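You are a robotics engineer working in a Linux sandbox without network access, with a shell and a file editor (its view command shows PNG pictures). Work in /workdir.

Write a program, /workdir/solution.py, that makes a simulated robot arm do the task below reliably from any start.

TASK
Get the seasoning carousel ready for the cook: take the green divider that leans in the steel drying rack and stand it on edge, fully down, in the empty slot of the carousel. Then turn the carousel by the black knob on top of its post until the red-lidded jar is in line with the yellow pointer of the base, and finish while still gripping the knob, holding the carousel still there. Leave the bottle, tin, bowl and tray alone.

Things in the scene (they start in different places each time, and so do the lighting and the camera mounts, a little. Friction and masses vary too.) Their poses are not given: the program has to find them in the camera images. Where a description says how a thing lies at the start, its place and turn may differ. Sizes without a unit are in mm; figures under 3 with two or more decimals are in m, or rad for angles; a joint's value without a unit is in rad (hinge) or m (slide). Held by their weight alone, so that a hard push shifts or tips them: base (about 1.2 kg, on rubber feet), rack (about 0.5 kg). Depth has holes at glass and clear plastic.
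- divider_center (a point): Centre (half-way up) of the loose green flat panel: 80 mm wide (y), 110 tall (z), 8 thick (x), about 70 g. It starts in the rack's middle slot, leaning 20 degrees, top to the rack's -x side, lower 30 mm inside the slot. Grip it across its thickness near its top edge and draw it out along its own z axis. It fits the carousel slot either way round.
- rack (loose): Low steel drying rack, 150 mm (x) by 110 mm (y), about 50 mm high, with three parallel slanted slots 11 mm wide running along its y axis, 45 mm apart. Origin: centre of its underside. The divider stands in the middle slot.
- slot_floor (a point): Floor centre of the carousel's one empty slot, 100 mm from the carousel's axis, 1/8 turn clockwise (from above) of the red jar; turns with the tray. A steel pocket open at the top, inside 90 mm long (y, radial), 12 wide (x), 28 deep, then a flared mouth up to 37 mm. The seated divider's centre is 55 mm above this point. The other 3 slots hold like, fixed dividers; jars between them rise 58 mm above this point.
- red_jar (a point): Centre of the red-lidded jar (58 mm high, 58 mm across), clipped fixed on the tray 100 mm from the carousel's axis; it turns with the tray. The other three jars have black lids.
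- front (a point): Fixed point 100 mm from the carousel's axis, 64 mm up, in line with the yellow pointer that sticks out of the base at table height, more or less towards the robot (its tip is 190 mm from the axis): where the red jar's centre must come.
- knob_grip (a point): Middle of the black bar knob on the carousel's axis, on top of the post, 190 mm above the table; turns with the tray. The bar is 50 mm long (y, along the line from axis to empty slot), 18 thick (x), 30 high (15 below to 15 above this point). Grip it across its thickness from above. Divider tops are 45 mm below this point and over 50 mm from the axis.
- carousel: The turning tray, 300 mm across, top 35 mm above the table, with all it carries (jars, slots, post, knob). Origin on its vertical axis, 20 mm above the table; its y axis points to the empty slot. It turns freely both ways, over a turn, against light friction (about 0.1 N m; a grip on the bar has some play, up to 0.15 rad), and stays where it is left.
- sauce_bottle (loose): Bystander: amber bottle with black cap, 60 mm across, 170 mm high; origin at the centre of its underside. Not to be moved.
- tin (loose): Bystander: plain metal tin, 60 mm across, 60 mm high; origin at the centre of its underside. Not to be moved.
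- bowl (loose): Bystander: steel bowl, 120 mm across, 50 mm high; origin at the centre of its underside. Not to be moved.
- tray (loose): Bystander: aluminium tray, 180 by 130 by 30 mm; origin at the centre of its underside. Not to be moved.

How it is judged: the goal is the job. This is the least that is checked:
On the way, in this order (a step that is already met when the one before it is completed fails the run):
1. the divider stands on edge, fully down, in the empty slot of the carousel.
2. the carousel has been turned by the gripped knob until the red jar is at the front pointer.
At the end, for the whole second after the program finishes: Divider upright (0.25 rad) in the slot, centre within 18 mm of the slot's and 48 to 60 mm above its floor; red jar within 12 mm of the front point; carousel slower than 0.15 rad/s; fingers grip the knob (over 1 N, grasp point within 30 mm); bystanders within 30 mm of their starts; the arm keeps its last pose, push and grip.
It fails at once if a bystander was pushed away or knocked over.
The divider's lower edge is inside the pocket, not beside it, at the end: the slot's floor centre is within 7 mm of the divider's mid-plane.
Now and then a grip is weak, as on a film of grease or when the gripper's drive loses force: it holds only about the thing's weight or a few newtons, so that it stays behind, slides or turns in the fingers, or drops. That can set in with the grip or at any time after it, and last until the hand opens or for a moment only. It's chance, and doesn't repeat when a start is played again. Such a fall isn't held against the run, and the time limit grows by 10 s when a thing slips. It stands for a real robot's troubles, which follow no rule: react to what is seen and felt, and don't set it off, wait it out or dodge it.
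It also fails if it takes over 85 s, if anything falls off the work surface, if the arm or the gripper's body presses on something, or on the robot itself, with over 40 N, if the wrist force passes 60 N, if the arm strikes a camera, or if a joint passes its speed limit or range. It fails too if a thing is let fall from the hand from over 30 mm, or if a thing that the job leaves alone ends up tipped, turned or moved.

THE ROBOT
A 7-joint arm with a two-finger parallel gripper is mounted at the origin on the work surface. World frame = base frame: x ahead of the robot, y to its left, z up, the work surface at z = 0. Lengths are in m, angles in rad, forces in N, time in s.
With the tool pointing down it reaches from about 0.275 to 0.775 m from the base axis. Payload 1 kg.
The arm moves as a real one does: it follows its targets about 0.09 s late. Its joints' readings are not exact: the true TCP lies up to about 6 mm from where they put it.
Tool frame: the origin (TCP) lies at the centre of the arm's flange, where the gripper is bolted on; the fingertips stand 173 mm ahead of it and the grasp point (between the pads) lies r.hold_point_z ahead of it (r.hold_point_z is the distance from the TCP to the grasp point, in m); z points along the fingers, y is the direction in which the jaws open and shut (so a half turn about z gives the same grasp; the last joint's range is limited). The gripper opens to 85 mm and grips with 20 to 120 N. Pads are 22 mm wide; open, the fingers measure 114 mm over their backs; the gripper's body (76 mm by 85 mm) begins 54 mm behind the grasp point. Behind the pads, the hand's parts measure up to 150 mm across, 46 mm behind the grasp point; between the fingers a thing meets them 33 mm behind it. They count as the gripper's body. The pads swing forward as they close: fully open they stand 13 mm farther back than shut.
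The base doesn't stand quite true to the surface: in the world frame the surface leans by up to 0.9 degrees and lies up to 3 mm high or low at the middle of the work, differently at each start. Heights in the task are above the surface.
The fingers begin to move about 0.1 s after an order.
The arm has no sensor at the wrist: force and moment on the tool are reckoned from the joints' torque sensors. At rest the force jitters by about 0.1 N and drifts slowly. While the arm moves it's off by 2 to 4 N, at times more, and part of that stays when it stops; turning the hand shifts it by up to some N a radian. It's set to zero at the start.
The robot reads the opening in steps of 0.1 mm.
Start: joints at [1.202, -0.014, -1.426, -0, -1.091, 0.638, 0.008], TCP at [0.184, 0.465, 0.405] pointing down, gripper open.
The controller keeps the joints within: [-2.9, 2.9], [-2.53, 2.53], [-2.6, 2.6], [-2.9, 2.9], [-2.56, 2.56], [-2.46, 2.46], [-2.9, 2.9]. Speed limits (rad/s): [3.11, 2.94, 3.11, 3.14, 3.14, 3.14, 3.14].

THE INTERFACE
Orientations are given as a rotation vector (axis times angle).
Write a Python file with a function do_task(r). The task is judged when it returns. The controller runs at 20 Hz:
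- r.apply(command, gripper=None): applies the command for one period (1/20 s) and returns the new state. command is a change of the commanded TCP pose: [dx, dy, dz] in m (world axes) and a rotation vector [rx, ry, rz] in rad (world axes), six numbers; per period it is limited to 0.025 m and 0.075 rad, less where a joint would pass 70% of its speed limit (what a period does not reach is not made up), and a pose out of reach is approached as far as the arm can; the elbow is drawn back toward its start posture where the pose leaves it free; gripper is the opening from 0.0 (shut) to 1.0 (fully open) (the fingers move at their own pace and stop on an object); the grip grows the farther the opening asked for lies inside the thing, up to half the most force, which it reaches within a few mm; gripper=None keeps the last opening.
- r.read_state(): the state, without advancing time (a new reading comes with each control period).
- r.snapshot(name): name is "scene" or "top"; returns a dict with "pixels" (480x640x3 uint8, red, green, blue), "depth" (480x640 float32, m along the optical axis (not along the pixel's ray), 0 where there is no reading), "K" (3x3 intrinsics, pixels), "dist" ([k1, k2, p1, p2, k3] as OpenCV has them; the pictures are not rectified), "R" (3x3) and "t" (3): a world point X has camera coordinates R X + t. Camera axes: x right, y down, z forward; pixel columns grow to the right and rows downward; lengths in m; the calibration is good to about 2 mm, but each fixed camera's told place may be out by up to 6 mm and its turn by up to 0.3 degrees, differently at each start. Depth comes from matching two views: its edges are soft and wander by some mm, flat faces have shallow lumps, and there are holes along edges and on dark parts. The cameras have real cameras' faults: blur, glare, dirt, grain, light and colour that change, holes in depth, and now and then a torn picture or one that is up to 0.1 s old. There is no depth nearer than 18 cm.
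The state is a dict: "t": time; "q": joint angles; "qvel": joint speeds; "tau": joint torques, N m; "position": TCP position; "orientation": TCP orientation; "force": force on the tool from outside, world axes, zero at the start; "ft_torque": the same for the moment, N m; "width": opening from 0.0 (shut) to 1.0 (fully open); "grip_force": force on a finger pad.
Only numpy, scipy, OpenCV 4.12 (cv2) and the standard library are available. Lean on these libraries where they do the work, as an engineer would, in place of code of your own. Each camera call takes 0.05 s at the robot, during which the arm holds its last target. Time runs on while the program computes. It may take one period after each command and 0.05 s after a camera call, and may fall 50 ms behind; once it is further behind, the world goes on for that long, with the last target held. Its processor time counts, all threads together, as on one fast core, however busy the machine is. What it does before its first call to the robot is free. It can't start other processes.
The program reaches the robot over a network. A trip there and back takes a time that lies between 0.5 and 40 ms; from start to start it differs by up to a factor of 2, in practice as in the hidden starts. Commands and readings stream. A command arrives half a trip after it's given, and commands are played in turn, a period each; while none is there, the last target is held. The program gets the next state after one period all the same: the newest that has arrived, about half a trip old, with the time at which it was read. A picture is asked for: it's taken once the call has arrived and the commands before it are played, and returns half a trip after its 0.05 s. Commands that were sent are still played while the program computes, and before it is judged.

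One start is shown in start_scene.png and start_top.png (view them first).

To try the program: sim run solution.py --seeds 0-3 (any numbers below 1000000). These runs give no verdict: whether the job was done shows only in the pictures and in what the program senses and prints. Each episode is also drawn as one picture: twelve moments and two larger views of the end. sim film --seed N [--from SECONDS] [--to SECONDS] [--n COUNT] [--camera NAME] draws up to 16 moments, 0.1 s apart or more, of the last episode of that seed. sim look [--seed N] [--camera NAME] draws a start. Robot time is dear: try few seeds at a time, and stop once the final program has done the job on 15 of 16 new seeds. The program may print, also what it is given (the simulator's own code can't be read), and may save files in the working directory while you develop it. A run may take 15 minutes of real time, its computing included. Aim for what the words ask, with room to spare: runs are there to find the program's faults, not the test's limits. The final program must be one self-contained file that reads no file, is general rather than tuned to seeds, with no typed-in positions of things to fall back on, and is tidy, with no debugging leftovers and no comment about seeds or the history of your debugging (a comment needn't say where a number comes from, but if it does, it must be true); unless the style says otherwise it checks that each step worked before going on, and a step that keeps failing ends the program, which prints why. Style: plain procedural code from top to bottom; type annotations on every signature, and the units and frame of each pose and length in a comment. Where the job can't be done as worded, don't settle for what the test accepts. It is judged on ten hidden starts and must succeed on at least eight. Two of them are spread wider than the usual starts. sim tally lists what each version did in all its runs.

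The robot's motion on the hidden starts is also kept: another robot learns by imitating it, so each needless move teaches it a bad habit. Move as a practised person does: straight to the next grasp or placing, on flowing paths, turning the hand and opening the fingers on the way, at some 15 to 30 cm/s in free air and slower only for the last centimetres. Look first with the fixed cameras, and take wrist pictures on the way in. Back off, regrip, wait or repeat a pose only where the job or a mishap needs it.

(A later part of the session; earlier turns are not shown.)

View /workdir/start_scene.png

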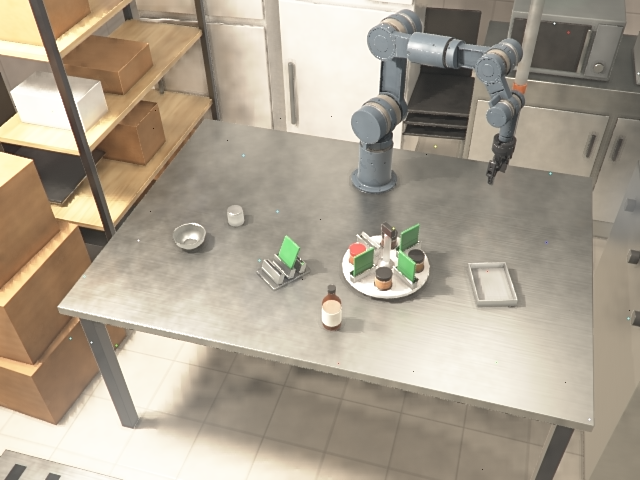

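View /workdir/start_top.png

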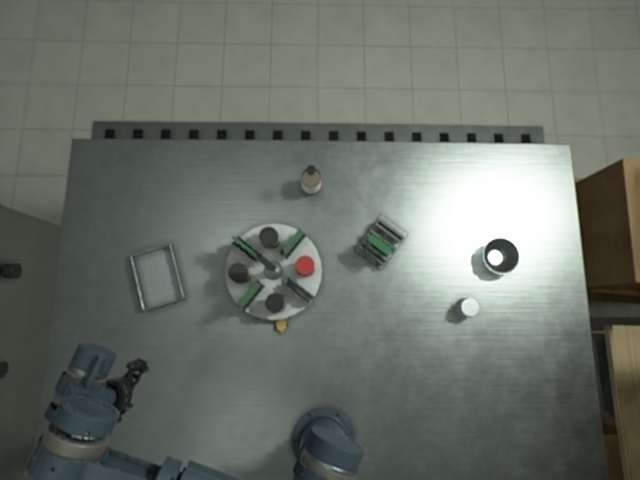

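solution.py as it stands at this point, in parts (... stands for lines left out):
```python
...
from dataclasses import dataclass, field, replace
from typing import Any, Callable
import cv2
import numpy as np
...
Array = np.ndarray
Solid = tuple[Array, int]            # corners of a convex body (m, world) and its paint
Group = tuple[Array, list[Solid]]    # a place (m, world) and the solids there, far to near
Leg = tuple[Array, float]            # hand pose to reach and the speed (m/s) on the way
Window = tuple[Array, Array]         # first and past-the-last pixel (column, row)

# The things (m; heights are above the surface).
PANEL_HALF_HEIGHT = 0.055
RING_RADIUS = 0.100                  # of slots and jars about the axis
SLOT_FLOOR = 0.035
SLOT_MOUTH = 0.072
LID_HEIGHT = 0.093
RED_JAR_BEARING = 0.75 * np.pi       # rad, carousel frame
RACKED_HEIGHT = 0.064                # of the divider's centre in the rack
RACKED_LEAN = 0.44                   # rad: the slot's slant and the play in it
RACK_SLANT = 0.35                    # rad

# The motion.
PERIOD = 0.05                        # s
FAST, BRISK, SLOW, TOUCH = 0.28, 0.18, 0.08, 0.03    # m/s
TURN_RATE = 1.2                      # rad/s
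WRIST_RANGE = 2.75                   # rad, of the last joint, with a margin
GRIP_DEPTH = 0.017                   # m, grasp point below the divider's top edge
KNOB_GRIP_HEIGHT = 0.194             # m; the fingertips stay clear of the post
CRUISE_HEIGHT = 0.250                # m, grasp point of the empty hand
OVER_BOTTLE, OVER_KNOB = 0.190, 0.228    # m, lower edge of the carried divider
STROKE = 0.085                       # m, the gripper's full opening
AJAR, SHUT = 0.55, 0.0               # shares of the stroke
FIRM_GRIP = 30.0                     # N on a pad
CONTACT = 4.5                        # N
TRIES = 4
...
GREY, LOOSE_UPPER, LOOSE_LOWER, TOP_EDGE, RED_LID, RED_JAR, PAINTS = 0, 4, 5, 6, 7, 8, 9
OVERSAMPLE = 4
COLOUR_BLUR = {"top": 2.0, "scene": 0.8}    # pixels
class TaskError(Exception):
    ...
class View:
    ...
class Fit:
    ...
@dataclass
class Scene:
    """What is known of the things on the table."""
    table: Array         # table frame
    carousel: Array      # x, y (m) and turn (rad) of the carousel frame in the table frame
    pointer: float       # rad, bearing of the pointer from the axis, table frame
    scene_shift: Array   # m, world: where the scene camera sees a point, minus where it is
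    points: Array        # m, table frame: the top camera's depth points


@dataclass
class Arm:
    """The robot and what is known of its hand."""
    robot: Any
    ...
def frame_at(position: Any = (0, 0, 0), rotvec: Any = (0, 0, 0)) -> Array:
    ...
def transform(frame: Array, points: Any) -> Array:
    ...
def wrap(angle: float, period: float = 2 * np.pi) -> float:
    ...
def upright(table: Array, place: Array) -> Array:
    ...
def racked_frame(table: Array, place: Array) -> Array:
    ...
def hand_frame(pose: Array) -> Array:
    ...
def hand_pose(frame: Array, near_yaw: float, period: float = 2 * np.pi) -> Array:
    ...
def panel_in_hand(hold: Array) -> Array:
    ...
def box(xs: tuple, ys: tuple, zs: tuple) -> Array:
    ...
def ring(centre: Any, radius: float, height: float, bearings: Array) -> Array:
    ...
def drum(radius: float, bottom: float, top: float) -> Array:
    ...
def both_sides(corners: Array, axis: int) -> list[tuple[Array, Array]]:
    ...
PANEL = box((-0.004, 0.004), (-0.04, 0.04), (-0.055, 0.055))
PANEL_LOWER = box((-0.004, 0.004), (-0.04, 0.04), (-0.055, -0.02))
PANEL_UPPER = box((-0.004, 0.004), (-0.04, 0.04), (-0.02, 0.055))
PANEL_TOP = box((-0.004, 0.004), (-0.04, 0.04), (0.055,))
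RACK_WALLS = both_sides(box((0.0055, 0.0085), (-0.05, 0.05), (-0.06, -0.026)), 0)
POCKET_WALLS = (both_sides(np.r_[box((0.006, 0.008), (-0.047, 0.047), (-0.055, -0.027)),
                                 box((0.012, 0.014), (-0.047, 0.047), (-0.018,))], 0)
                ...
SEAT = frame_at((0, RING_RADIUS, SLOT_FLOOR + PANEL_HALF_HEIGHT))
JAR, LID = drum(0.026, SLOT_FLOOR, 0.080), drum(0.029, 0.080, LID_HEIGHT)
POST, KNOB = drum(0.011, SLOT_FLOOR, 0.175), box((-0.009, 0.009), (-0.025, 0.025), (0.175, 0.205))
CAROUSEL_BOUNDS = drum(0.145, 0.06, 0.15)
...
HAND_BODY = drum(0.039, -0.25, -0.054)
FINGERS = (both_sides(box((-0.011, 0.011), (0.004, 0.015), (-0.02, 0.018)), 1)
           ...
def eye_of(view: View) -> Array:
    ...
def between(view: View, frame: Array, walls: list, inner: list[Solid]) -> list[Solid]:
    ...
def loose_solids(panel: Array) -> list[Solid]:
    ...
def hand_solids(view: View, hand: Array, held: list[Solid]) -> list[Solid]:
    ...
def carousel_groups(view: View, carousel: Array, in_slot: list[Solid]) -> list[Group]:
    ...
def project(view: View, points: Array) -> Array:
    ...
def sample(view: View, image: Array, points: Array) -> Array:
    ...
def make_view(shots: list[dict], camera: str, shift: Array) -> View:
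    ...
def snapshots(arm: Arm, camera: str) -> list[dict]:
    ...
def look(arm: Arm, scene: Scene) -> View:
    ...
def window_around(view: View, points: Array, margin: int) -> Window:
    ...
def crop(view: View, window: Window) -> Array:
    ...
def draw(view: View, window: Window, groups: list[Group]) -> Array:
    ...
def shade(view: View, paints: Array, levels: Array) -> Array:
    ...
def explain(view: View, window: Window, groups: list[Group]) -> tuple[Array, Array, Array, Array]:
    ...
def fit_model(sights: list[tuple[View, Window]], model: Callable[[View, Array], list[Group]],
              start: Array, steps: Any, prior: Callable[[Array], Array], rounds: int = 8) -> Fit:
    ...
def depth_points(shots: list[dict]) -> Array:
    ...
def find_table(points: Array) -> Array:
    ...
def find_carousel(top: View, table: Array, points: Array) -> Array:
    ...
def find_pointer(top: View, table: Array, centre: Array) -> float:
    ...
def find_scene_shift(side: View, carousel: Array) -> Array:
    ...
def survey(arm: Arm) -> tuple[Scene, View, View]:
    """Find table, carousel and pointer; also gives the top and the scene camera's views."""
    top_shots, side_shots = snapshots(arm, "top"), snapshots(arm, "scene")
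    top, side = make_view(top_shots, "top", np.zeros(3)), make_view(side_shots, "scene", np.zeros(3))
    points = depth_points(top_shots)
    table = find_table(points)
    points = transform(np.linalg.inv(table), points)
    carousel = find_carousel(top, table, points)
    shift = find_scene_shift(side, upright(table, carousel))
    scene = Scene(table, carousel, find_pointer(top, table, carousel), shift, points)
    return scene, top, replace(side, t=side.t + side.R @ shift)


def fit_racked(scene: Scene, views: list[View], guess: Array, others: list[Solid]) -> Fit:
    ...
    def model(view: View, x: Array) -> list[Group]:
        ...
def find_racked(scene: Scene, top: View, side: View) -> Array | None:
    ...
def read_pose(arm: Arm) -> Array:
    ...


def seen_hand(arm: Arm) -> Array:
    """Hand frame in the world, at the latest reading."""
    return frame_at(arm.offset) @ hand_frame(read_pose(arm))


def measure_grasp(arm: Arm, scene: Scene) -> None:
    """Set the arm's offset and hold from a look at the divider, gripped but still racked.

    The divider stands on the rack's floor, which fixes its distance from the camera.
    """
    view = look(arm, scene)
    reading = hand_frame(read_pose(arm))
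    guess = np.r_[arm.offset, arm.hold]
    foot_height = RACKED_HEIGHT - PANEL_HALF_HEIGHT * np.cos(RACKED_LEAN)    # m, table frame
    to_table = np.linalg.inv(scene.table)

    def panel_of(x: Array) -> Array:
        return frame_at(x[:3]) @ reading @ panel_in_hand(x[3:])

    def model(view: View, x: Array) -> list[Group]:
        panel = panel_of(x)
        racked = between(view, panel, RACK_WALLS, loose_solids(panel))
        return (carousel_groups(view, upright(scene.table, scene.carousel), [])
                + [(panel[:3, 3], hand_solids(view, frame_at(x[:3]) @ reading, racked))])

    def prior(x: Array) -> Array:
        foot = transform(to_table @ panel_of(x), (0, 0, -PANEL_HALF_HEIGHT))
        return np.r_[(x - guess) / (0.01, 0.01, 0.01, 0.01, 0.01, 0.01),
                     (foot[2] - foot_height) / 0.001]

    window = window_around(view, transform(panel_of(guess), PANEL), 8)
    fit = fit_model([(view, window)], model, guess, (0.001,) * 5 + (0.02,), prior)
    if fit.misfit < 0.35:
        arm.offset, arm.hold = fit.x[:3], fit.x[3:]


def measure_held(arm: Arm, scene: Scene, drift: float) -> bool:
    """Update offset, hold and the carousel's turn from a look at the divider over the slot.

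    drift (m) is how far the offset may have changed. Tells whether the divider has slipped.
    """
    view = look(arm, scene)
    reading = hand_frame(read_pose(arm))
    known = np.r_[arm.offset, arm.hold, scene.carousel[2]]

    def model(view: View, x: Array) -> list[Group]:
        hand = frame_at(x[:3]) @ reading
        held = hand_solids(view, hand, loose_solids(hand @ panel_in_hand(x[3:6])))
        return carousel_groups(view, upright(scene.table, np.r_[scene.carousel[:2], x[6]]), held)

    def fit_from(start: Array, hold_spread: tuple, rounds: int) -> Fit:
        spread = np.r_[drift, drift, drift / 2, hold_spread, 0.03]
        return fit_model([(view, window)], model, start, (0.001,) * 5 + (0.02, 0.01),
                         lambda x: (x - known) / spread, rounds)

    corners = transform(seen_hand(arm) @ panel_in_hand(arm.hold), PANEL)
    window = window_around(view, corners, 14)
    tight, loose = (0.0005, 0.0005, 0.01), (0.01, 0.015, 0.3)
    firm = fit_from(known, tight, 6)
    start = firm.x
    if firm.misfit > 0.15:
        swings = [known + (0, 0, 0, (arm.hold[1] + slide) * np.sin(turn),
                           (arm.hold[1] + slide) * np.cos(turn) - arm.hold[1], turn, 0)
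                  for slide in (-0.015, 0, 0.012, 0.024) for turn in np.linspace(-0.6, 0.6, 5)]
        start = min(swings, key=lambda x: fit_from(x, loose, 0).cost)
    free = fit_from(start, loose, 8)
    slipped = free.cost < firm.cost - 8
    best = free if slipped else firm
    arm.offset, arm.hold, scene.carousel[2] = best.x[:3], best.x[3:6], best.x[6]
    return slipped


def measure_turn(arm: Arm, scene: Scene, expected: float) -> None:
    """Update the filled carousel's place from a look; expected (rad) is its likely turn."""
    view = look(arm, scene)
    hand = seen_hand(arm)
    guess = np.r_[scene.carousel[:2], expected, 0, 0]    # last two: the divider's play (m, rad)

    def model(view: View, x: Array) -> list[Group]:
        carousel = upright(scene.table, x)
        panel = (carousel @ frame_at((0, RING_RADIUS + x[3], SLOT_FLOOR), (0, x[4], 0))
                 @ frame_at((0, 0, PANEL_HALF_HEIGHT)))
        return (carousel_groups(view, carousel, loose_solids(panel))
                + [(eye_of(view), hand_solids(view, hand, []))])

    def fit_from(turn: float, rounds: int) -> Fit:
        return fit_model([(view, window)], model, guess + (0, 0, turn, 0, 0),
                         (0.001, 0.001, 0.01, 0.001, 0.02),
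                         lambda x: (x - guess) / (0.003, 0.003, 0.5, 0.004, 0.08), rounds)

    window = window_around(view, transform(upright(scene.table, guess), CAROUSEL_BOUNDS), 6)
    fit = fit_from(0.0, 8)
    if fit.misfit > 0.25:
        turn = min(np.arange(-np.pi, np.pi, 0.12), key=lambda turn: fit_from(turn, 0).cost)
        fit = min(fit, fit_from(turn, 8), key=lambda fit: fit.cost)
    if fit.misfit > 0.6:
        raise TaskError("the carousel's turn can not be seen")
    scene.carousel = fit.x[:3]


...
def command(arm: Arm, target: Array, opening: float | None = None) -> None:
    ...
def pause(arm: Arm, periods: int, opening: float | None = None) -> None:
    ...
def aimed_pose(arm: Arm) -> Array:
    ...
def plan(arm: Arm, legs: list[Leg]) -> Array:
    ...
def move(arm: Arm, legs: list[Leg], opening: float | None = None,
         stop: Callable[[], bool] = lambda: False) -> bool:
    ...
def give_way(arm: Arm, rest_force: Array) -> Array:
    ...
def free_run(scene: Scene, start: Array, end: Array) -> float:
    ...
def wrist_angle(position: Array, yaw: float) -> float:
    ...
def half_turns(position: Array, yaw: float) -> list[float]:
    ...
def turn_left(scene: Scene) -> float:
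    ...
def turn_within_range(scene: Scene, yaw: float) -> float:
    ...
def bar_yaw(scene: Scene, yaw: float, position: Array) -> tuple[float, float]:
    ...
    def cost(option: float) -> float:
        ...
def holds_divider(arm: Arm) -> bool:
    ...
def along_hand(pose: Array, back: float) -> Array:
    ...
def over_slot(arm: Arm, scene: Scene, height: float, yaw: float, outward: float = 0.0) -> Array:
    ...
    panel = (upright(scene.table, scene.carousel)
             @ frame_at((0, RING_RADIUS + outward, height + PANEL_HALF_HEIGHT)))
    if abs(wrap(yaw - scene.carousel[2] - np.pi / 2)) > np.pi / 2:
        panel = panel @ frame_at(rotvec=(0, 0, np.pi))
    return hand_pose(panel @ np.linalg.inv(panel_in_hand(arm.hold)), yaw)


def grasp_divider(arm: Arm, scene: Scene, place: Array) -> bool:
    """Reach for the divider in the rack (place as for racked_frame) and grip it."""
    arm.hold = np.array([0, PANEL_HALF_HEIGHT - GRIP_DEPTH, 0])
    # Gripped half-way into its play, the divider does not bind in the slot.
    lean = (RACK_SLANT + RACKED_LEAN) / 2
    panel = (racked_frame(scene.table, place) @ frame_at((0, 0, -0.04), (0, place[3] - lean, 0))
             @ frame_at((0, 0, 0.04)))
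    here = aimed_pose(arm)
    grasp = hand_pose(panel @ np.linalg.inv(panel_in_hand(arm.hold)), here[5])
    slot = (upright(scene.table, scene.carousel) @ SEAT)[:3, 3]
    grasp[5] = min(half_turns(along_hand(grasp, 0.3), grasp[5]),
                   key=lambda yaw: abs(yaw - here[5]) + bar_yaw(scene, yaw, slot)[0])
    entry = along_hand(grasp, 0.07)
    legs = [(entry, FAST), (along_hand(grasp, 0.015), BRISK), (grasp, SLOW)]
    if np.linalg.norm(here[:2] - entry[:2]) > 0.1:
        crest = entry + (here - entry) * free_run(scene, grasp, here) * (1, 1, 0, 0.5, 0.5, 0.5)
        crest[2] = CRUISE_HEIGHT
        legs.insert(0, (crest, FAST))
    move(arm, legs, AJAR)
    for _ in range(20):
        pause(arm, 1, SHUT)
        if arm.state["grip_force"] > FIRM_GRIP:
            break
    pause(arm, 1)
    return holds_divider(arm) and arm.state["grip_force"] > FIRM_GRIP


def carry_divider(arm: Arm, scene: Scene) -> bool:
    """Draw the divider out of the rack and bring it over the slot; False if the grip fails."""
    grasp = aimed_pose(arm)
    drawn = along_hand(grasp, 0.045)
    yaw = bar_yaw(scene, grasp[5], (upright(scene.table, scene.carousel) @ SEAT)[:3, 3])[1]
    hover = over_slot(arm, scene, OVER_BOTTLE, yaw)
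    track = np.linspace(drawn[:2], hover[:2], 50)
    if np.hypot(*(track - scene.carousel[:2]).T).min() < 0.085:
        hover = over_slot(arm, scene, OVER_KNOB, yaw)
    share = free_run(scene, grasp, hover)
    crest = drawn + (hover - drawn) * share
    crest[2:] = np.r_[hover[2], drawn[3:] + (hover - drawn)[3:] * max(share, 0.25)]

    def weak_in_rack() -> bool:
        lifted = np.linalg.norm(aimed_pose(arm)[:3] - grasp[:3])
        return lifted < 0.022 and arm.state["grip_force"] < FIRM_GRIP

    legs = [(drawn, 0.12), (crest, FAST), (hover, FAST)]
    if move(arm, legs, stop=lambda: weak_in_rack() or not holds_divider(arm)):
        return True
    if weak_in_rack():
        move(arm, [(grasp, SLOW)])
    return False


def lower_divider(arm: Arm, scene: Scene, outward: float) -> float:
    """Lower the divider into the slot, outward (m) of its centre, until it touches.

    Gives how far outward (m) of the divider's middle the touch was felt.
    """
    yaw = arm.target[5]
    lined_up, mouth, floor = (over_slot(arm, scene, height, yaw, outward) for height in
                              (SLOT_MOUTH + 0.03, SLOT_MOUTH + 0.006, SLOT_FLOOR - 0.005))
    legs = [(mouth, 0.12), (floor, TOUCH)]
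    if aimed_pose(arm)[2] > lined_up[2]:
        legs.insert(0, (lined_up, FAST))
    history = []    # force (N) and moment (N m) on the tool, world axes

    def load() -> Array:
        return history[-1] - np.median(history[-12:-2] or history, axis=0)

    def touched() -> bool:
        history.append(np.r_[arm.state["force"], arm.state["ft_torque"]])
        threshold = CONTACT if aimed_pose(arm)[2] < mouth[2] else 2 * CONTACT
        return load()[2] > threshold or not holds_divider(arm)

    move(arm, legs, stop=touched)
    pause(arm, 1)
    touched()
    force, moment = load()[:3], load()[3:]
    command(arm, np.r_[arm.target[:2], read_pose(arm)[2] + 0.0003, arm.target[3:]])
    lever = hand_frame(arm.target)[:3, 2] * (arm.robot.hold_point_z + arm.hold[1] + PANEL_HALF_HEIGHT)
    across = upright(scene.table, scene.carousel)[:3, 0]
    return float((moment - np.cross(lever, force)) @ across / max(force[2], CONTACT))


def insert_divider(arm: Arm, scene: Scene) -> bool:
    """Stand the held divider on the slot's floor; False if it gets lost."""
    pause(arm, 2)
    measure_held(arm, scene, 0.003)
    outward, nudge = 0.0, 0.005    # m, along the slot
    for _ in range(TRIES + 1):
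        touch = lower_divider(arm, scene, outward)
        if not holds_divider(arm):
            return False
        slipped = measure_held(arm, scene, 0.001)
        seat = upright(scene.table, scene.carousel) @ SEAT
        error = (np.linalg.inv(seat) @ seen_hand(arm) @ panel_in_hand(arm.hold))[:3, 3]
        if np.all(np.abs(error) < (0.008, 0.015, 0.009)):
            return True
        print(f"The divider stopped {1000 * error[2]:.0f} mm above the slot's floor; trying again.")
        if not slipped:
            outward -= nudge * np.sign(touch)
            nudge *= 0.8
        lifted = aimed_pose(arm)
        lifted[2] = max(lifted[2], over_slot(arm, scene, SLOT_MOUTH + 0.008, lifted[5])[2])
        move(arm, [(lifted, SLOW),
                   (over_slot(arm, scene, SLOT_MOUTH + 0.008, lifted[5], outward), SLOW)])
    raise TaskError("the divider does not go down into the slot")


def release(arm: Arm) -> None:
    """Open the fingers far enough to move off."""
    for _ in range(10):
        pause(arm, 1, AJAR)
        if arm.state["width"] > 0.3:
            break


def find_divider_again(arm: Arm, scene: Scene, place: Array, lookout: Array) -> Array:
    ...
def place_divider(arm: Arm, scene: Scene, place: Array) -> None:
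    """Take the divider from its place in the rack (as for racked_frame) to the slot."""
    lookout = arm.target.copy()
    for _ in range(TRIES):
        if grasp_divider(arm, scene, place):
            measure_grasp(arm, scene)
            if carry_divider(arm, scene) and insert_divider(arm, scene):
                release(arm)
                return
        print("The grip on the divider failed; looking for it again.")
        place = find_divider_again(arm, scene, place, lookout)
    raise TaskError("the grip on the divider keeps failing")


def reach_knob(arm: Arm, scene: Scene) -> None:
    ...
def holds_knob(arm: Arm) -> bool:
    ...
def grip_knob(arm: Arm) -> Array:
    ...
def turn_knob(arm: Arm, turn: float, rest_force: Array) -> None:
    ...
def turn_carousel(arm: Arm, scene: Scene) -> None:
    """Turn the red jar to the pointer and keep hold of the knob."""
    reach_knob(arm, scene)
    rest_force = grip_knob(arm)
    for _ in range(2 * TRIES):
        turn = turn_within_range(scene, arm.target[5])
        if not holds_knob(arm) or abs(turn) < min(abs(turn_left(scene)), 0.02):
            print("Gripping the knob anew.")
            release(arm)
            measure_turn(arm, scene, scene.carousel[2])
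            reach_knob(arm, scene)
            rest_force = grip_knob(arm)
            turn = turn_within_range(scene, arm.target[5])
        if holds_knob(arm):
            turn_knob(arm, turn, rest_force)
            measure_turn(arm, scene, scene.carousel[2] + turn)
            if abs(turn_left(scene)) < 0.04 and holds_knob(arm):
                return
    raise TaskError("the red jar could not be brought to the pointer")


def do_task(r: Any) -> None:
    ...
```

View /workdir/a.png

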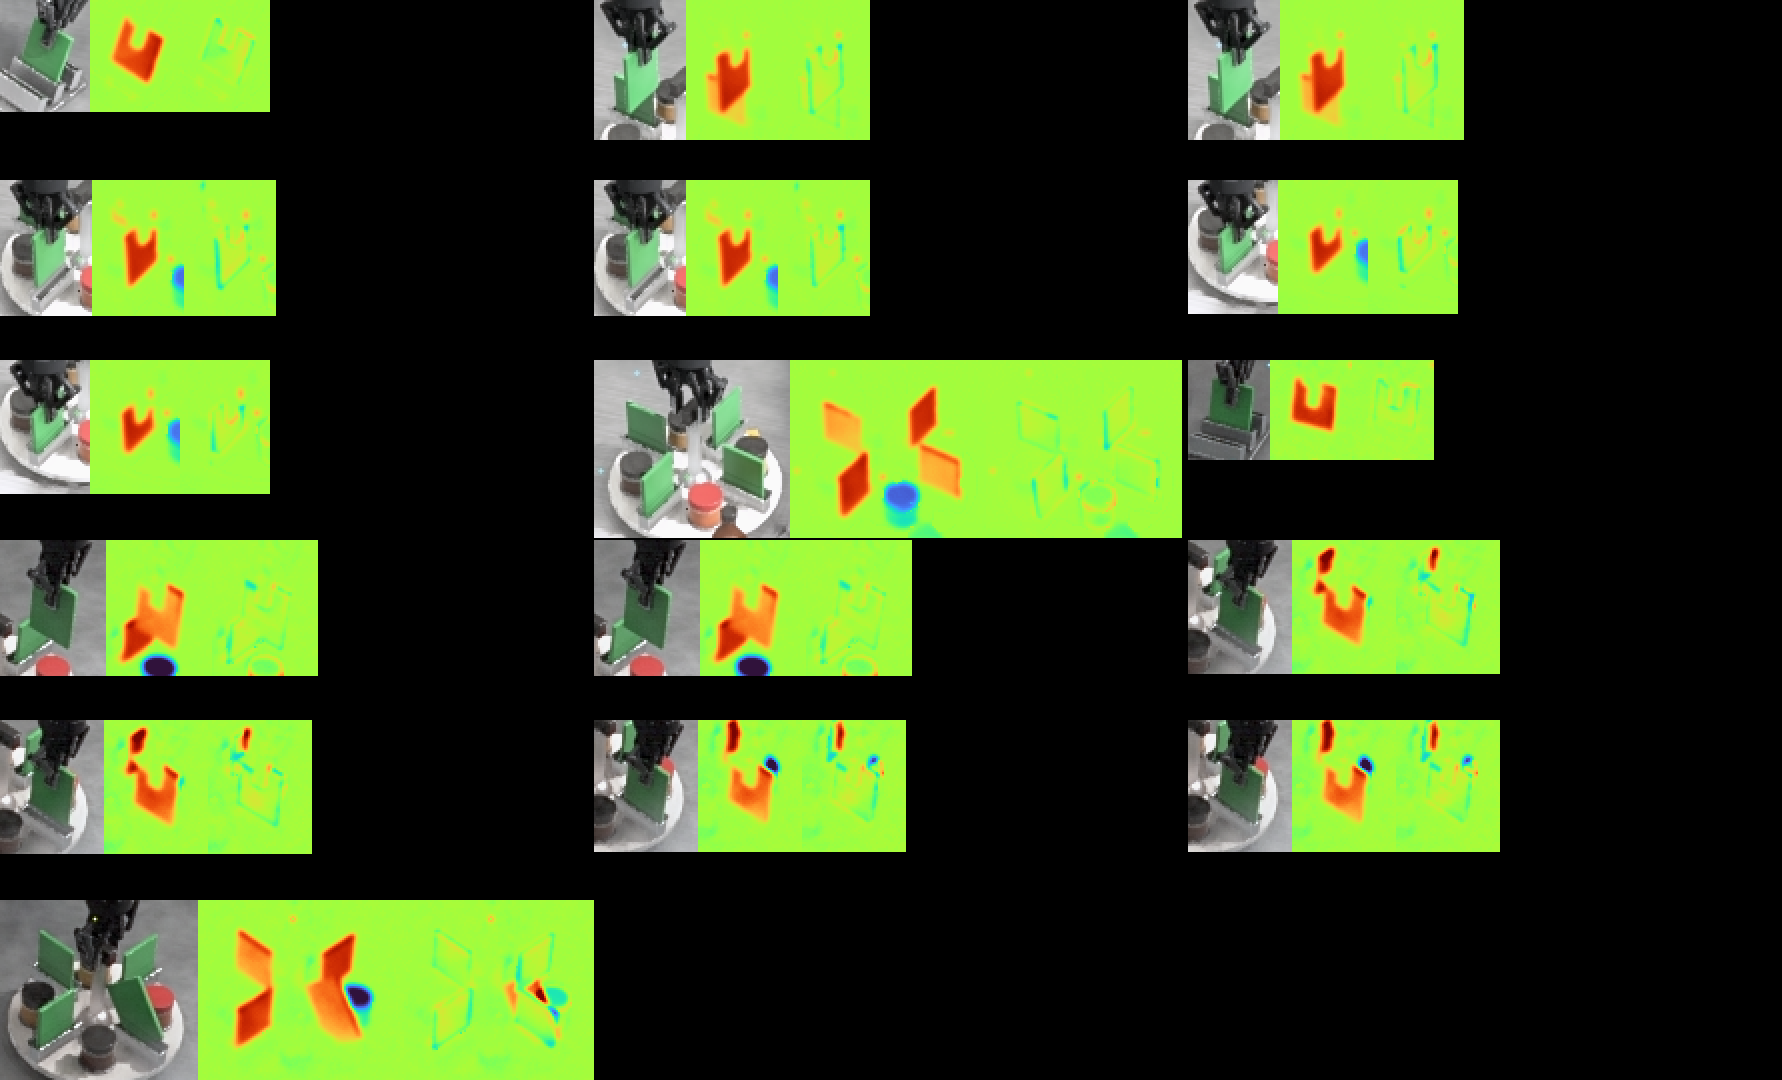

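```bash
cd /workdir; python3 - <<'E'
import pickle,numpy as np,cv2
np.set_printoptions(precision=2,suppress=True,linewidth=200)
R=pickle.load(open('data/r1.pkl','rb'))
for c,m,s in R['log']:
    if 14.2<s['t']<15.9: print('%.2f'%s['t'],c[2]*1e3//.1/10,m[:3]*1e3,s['force'],s['ft_torque'],'%.0f'%s['grip_force'])
import solution as S
ims=[]
for tag,s,p in R['pics'][3:7]:
    im=np.mean([x['pixels'] for x in p['scene']],0)[...,::-1]
    ims.append(cv2.resize((255*(im[240:310,375:445]/255)**.8).astype(np.uint8),None,fx=7,fy=7,interpolation=cv2.INTER_CUBIC))
cv2.imwrite('a.png',np.hstack(ims))
E
```

View /workdir/a.png

```text
14.25 158.7 [570.37 319.15 161.32] [-0.1  -0.61 -1.61] [ 0.08 -0.09  0.05] 58
14.30 157.7 [570.31 319.08 160.28] [ 0.94 -0.78 -2.3 ] [ 0.08 -0.11  0.11] 58
14.35 156.7 [570.22 319.03 159.25] [ 0.72 -0.79 -3.08] [ 0.11 -0.19  0.1 ] 58
14.40 155.7 [570.13 318.99 158.24] [ 1.17 -2.03 -1.98] [ 0.12 -0.09  0.21] 58
14.45 154.7 [570.06 318.94 157.21] [ 0.69 -2.42 -1.9 ] [ 0.13 -0.1   0.22] 58
14.50 153.7 [569.98 318.9  156.19] [ 0.54 -2.3  -1.79] [ 0.11 -0.06  0.21] 58
14.55 152.7 [570.09 318.96 155.21] [ 0.47 -1.46 -1.25] [ 0.07 -0.04  0.15] 58
14.60 151.7 [570.27 319.06 154.25] [ 0.42 -1.38 -1.28] [ 0.08 -0.03  0.15] 58
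14.65 150.7 [570.32 319.11 153.3 ] [-0.72 -1.3   0.33] [0.28 0.29 0.16] 59
14.70 149.7 [570.18 319.03 152.4 ] [-0.91 -1.19  0.88] [0.23 0.39 0.14] 59
14.75 148.7 [570.31 319.12 151.48] [-1.55 -1.35  1.22] [0.19 0.37 0.11] 59
14.80 147.7 [570.46 319.19 150.52] [-2.26 -0.22  0.18] [ 0.19  0.25 -0.01] 59
14.85 146.7 [570.84 319.38 149.93] [-2.29 -1.41 12.17] [-0.44  0.39 -0.  ] 60
14.90 146.7 [570.92 319.43 149.83] [-3.05 -1.19 14.48] [-0.55  0.65 -0.04] 61
14.95 146.7 [571.   319.46 149.77] [-3.25 -2.11 15.18] [-0.71  0.76 -0.01] 61
15.00 146.7 [571.04 319.48 149.76] [-3.68 -2.23 15.33] [-0.76  0.82 -0.03] 61
15.05 146.7 [571.05 319.49 149.75] [-3.8  -2.37 15.24] [-0.81  0.86 -0.05] 61
15.10 146.7 [571.05 319.51 149.74] [-3.89 -2.23 15.05] [-0.84  0.88 -0.05] 61
15.42 146.7 [571.09 319.5  149.73] [-3.96 -2.58 15.09] [-0.89  0.95 -0.04] 61
15.47 146.7 [571.09 319.49 149.74] [-3.91 -2.7  15.11] [-0.89  0.93 -0.05] 61
15.52 146.7 [571.47 319.74 149.41] [-1.22 -1.58 -0.27] [0.02 0.03 0.1 ] 0
15.57 146.7 [571.84 319.95 148.6 ] [-0.22 -1.1  -0.55] [ 0.05 -0.04  0.09] 0
15.62 146.7 [571.54 319.78 147.75] [-0.13 -0.99 -0.94] [ 0.05 -0.07  0.08] 0
15.67 146.7 [571.33 319.65 147.16] [ 0.39 -0.82 -0.36] [ 0.04 -0.02  0.09] 0
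15.72 146.7 [571.27 319.63 146.94] [ 0.43 -0.86 -0.21] [ 0.04 -0.02  0.1 ] 0
15.77 146.7 [571.26 319.62 146.9 ] [ 0.54 -0.68 -0.21] [ 0.04 -0.    0.07] 0
15.82 146.7 [571.25 319.61 146.88] [ 0.67 -0.5  -0.19] [0.03 0.   0.06] 0
15.87 146.7 [571.25 319.63 146.9 ] [ 0.63 -0.29 -0.13] [0.03 0.   0.03] 0
```

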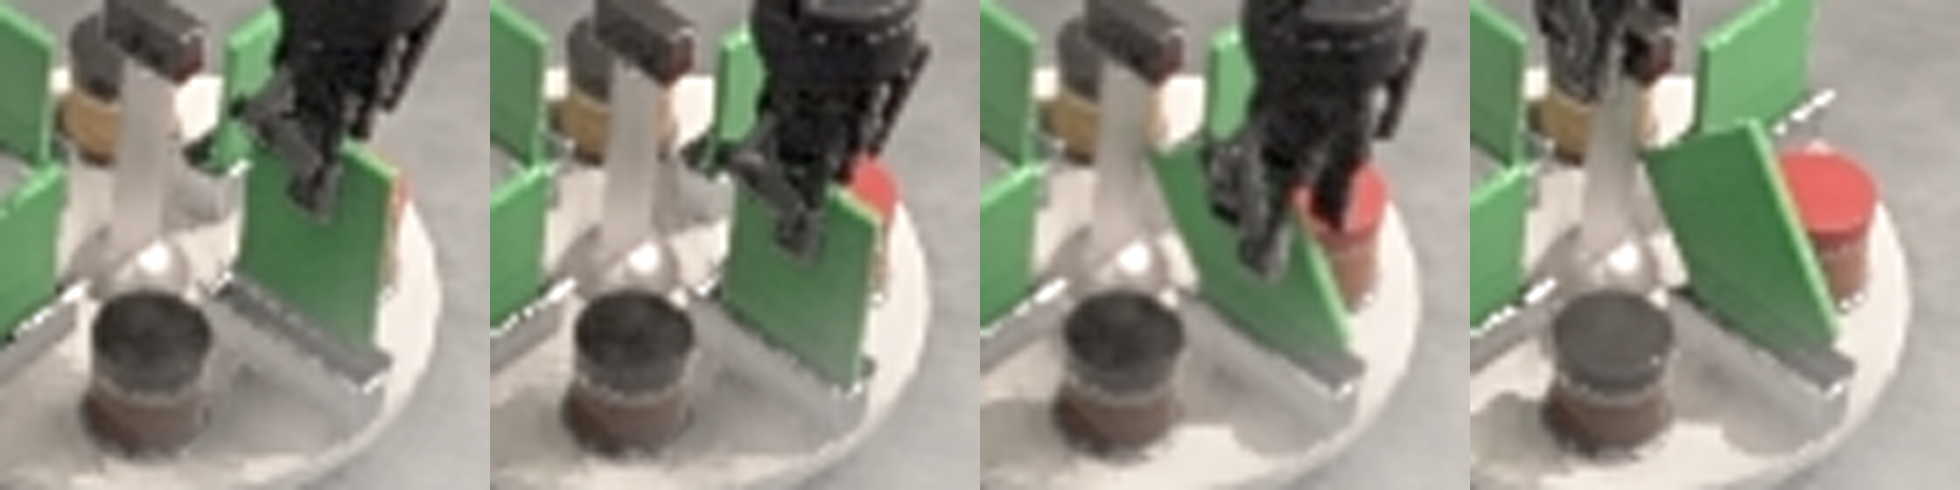

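```bash
cd /workdir; python3 - <<'E'
s=open('solution.py').read()
a=s.index('def lower_divider');b=s.index('def release')
s=s[:a]+'''def lower_divider(arm: Arm, scene: Scene, outward: float) -> None:
    """Lower the divider into the slot, outward (m) of its centre, until it touches."""
    lined_up, mouth, floor = (over_slot(arm, scene, height, arm.target[5], outward) for height in
                              (SLOT_MOUTH + 0.03, SLOT_MOUTH + 0.006, SLOT_FLOOR - 0.006))
    legs = [(mouth, 0.12), (floor, TOUCH)]
    if aimed_pose(arm)[2] > lined_up[2]:
        legs.insert(0, (lined_up, FAST))
    forces = []    # N, upward on the tool

    def touched() -> bool:
        forces.append(arm.state["force"][2])
        rise = forces[-1] - np.median(forces[-12:-1] or forces)
        threshold = CONTACT if aimed_pose(arm)[2] < mouth[2] else 2 * CONTACT
        return rise > threshold or not holds_divider(arm)

    if not move(arm, legs, stop=touched):
        # The target runs ahead of the arm; taking it back eases the push.
        command(arm, np.r_[arm.target[:2], read_pose(arm)[2], arm.target[3:]])


def seat_error(arm: Arm, scene: Scene) -> Array:
    """The held divider's centre, less where it is when seated (m, carousel axes)."""
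    seat = upright(scene.table, scene.carousel) @ SEAT
    return (np.linalg.inv(seat) @ seen_hand(arm) @ panel_in_hand(arm.hold))[:3, 3]


def insert_divider(arm: Arm, scene: Scene) -> bool:
    """Stand the held divider on the slot's floor; False if it gets lost."""
    pause(arm, 2)
    measure_held(arm, scene, 0.003)
    outward = 0.0                               # m, along the slot
    search = [0.005, -0.005, 0.009, -0.009]     # m, along the slot, the likelier way first
    way = 0.0
    for _ in range(len(search) + 2):
        lower_divider(arm, scene, outward)
        if not holds_divider(arm):
            return False
        slipped = measure_held(arm, scene, 0.001)
        error = seat_error(arm, scene)
        if np.all(np.abs(error) < (0.008, 0.015, 0.009)):
            return True
        print(f"The divider stopped {1000 * error[2]:.0f} mm above the slot's floor.")
        if not slipped and search:
            # It stands on an end wall. An error in its height goes with one along the line of sight.
            sight = (scene.eye - seen_hand(arm)[:3, 3]) @ upright(scene.table, scene.carousel)[:3, :3]
            likely = error + sight / sight[2] * (POCKET_DEPTH - error[2])
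            way = way or -np.copysign(1.0, likely[1])
            outward = way * search.pop(0)
        again = over_slot(arm, scene, SLOT_MOUTH + 0.008, arm.target[5], outward)
        lifted = aimed_pose(arm)
        lifted[2] = max(lifted[2], again[2])
        move(arm, [(lifted, SLOW), (again, SLOW)])
    raise TaskError("the divider does not go down into the slot")


'''+s[b:]
s=s.replace("SLOT_MOUTH = 0.072\n","SLOT_MOUTH = 0.072\nPOCKET_DEPTH = 0.028\n")
s=s.replace("    points: Array        # m, table frame: the top","    eye: Array           # m, world: the scene camera's place\n    points: Array        # m, table frame: the top")
s=s.replace("carousel), shift, points)","carousel), shift, eye_of(side), points)")
open('solution.py','w').write(s)
E
cat > harness.py <<'E'

# ---- harness
import pickle, os, time
np.set_printoptions(precision=1,suppress=True,linewidth=220)
LOG=[];PICS=[];HOOK={}
class Rec:
    def __init__(s,r): s.r=r;s.hold_point_z=r.hold_point_z;s.st=r.read_state()
    def read_state(s): s.st=s.r.read_state(); return s.st
    def apply(s,c,g=None):
        if 'apply' in HOOK: c,g=HOOK['apply'](s,c,g)
        s.st=s.r.apply(c,g); LOG.append(s.st); return s.st
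    def snapshot(s,c):
        x=s.r.snapshot(c); PICS.append((c,s.r.read_state(),{k:v for k,v in x.items() if k!='depth' or c=='top'})); return x
FITS=[];CALLS=[]
_fm=fit_model
def fit_model(*a):
    f=_fm(*a)
    if len(a)<6 or a[5]: FITS.append('%.0f/%.2f'%(f.cost,f.misfit))
    return f
def _wrap(name):
    f=globals()[name]
    def g(arm,*a):
        import copy
        FITS.clear(); n=len(PICS); before=(arm.offset.copy(),arm.hold.copy(),arm.target.copy(),[replace(x,points=None,carousel=x.carousel.copy()).__dict__ if isinstance(x,Scene) else x for x in a])
        if name in HOOK: HOOK[name](arm,*a)
        out=f(arm,*a); s=arm.state
        if name.startswith('measure'): CALLS.append((name,n,before))
        sc=out[0] if name=='survey' else a[0] if a and isinstance(a[0],Scene) else None
        ex=''
        if name=='survey': ex=f'{sc.carousel*[1e3,1e3,57.3]} left {turn_left(sc):.2f}'
        if name in('measure_grasp','measure_held'): ex=f'd{arm.offset*1e3} hold{arm.hold*1e3} '
        if name in('measure_held',): ex+=f'seat{seat_error(arm,sc)*1e3}'
        if name=='measure_turn': ex=f'{sc.carousel*[1e3,1e3,57.3]} left {turn_left(sc):.3f} hand-axis {(seen_hand(arm)[:3,3]-transform(upright(sc.table,sc.carousel),(0,0,.19)))*1e3}'
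        if name in('grasp_divider','carry_divider','grip_knob','turn_knob'): ex=f'F{s["force"]} g{s["grip_force"]:.0f} w{s["width"]*85:.1f} q7 {s["q"][6]:.2f} lag{(read_pose(arm)-arm.target)*1e3}'
        print(f'{s["t"]:.1f}',name,out if isinstance(out,(bool,np.bool_)) else '',ex,*FITS); return out
    globals()[name]=g
for _n in 'survey grasp_divider measure_grasp carry_divider measure_held grip_knob turn_knob measure_turn'.split(): _wrap(_n)
_do=do_task
def do_task(r):
    try: _do(Rec(r))
    finally:
        n=len([f for f in os.listdir('data') if f[0]=='h'])
        weak=[round(s['t'],1) for s in LOG if 0.5<s['grip_force']<30]
        print('log',n,'weak',weak[:1],len(weak))
        pickle.dump(dict(log=LOG,pics=PICS[:45],calls=CALLS),open(f'data/h{n}.pkl','wb'))
E
cat > run.sh <<'E'
cat solution.py harness.py $2 > exp.py; sim run exp.py --seeds $1 2>&1 | grep -v '^  printed' | sed 's/(forces smoothed.*limit)//'
E
sh run.sh 8-10
```

```text
seed 8: ran (15.46 s, 0.47 s of it while the program computed)
  peaks : {'wrist_N': 19.33, 'joint_speed': 0.37}
    0.4 survey  [524.2 -76.1 152.9] left -1.65 78/0.05 61/0.06
    3.5 grasp_divider True F[1.4 0.4 5. ] g60 w7.3 q7 -1.37 lag[ 1.7  1.1  2.   3.8 -5.   0.5]
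    3.7 measure_grasp  d[ 0.3 -5.   0.9] hold[ 3.6 41.  -0.7]  8/0.02
    6.4 carry_divider True F[ 0.2  3.5 -1.3] g59 w7.3 q7 -1.42 lag[-0.2  3.1  2.3  3.5 -4.3  3.4]
    6.7 measure_held False d[-0.4 -6.4  1.7] hold[ 3.7 40.9 -0.7] seat[  0.8   0.  195.2] 24/0.11 21/0.09
    9.5 measure_held False d[-0.4 -6.3  1.7] hold[ 3.7 40.9 -0.4] seat[-1.2 -0.4 -2.3] 48/0.06 48/0.06
    11.9 grip_knob  F[-1.6  1.2  2.2] g59 w19.7 q7 -1.22 lag[ 0.2  0.2  0.   0.6 -0.1  0.1]
    13.9 turn_knob  F[ 0.8  5.  -8.3] g59 w19.5 q7 0.44 lag[ 1.4 -0.7  0.5  0.5 -0.6 -1. ]
    14.1 measure_turn  [524.5 -75.   59.1] left -0.012 hand-axis [-1.3  2.4  5. ] 56/0.06
    The divider is in its slot and the red jar is at the pointer.
    log 0 weak [11.7] 1
seed 9: ran (17.34 s, 0.48 s of it while the program computed)
  peaks : {'wrist_N': 32.7, 'joint_speed': 0.38}
    0.4 survey  [519.8 229.3 -29.1] left 1.51 96/0.07 32/0.04
    4.8 grasp_divider True F[-2.5  1.1  0.6] g61 w7.3 q7 -2.24 lag[ 0.   0.2  0.8  1.  -0.3  0.5]
    5.0 measure_grasp  d[ 6.2  4.3 -1.3] hold[-2.4 37.3  1.5]  7/0.02
    8.3 carry_divider True F[-0.8 -1.2 -2.7] g61 w7.3 q7 -0.55 lag[ 0.4 -3.2  4.3  0.9 -6.5 -0.5]
    8.6 measure_held False d[ 7.1  1.6 -1.3] hold[-2.4 37.2  1.5] seat[  1.9  -2.4 197.1] 14/0.03 14/0.03
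    11.4 measure_held False d[ 6.6  2.  -1.2] hold[-2.4 37.3  2.1] seat[-0.9  0.9 -2.6] 45/0.30 44/0.30
    13.9 grip_knob  F[-3.5  1.6  4.1] g107 w17.1 q7 -0.62 lag[ 1.9 -0.8 -1.2  2.7 -1.5  0.1]
    15.8 turn_knob  F[ 0.5 -0.7 -9.6] g107 w17.0 q7 -2.14 lag[-1.4 -1.1  0.5  0.4  2.2 -1.8]
    16.0 measure_turn  [521.6 229.6  57.3] left 0.004 hand-axis [-3.5  2.6  7.7] 35/0.04
    The divider is in its slot and the red jar is at the pointer.
    log 1 weak [13.6] 3
seed 10: ran (16.76 s, 0.28 s of it while the program computed)
  peaks : {'wrist_N': 33.49, 'joint_speed': 0.38}
    0.4 survey  [ 542.2 -196.7  -80.1] left 1.90 43/0.02 61/0.05
    3.6 grasp_divider True F[-2.6 -0.5  6.7] g61 w7.2 q7 -1.31 lag[ 0.8  0.5  1.6  1.9 -2.6  0.4]
    3.8 measure_grasp  d[-3.2  1.7  3.6] hold[-1.6 43.4  0.4]  5/0.01
    6.3 carry_divider True F[-0.2  1.5 -0.1] g64 w6.8 q7 -0.45 lag[ 1.1  4.2  3.9  3.9 -9.  10.3]
    6.7 measure_held False d[-2.8  1.3  4.1] hold[-1.6 43.4  0.5] seat[ -1.3   1.1 195.5] 13/0.05 12/0.05
    8.2 measure_held False d[-2.5  0.8  4.1] hold[-1.6 43.4  1.5] seat[ 2.4  0.6 34.2] 16/0.08 15/0.07
    The divider stopped 34 mm above the slot's floor.
    10.7 measure_held False d[-2.6  0.8  4.1] hold[-1.5 43.4  1.4] seat[0.8 5.7 6.7] 17/0.10 17/0.09
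    13.0 grip_knob  F[-0.   5.4 26.3] g68 w17.1 q7 -0.53 lag[ 0.8 -1.2 -1.3  0.4 -3.7  0.3]
    15.2 turn_knob  F[ 1.  -4.6  6. ] g70 w17.0 q7 -2.41 lag[-1.  -1.2  0.7  0.8 -2.1 -4.4]
    15.4 measure_turn  [ 540.8 -196.1   28.6] left 0.003 hand-axis [1.6 0.4 6.9] 46/0.05
    The divider is in its slot and the red jar is at the pointer.
    log 2 weak [5.3] 5
seed 8 drawn, picture: /workdir/pics/film_17_8.png
seed 9 drawn, picture: /workdir/pics/film_17_9.png
seed 10 drawn, picture: /workdir/pics/film_17_10.png
3 run
```

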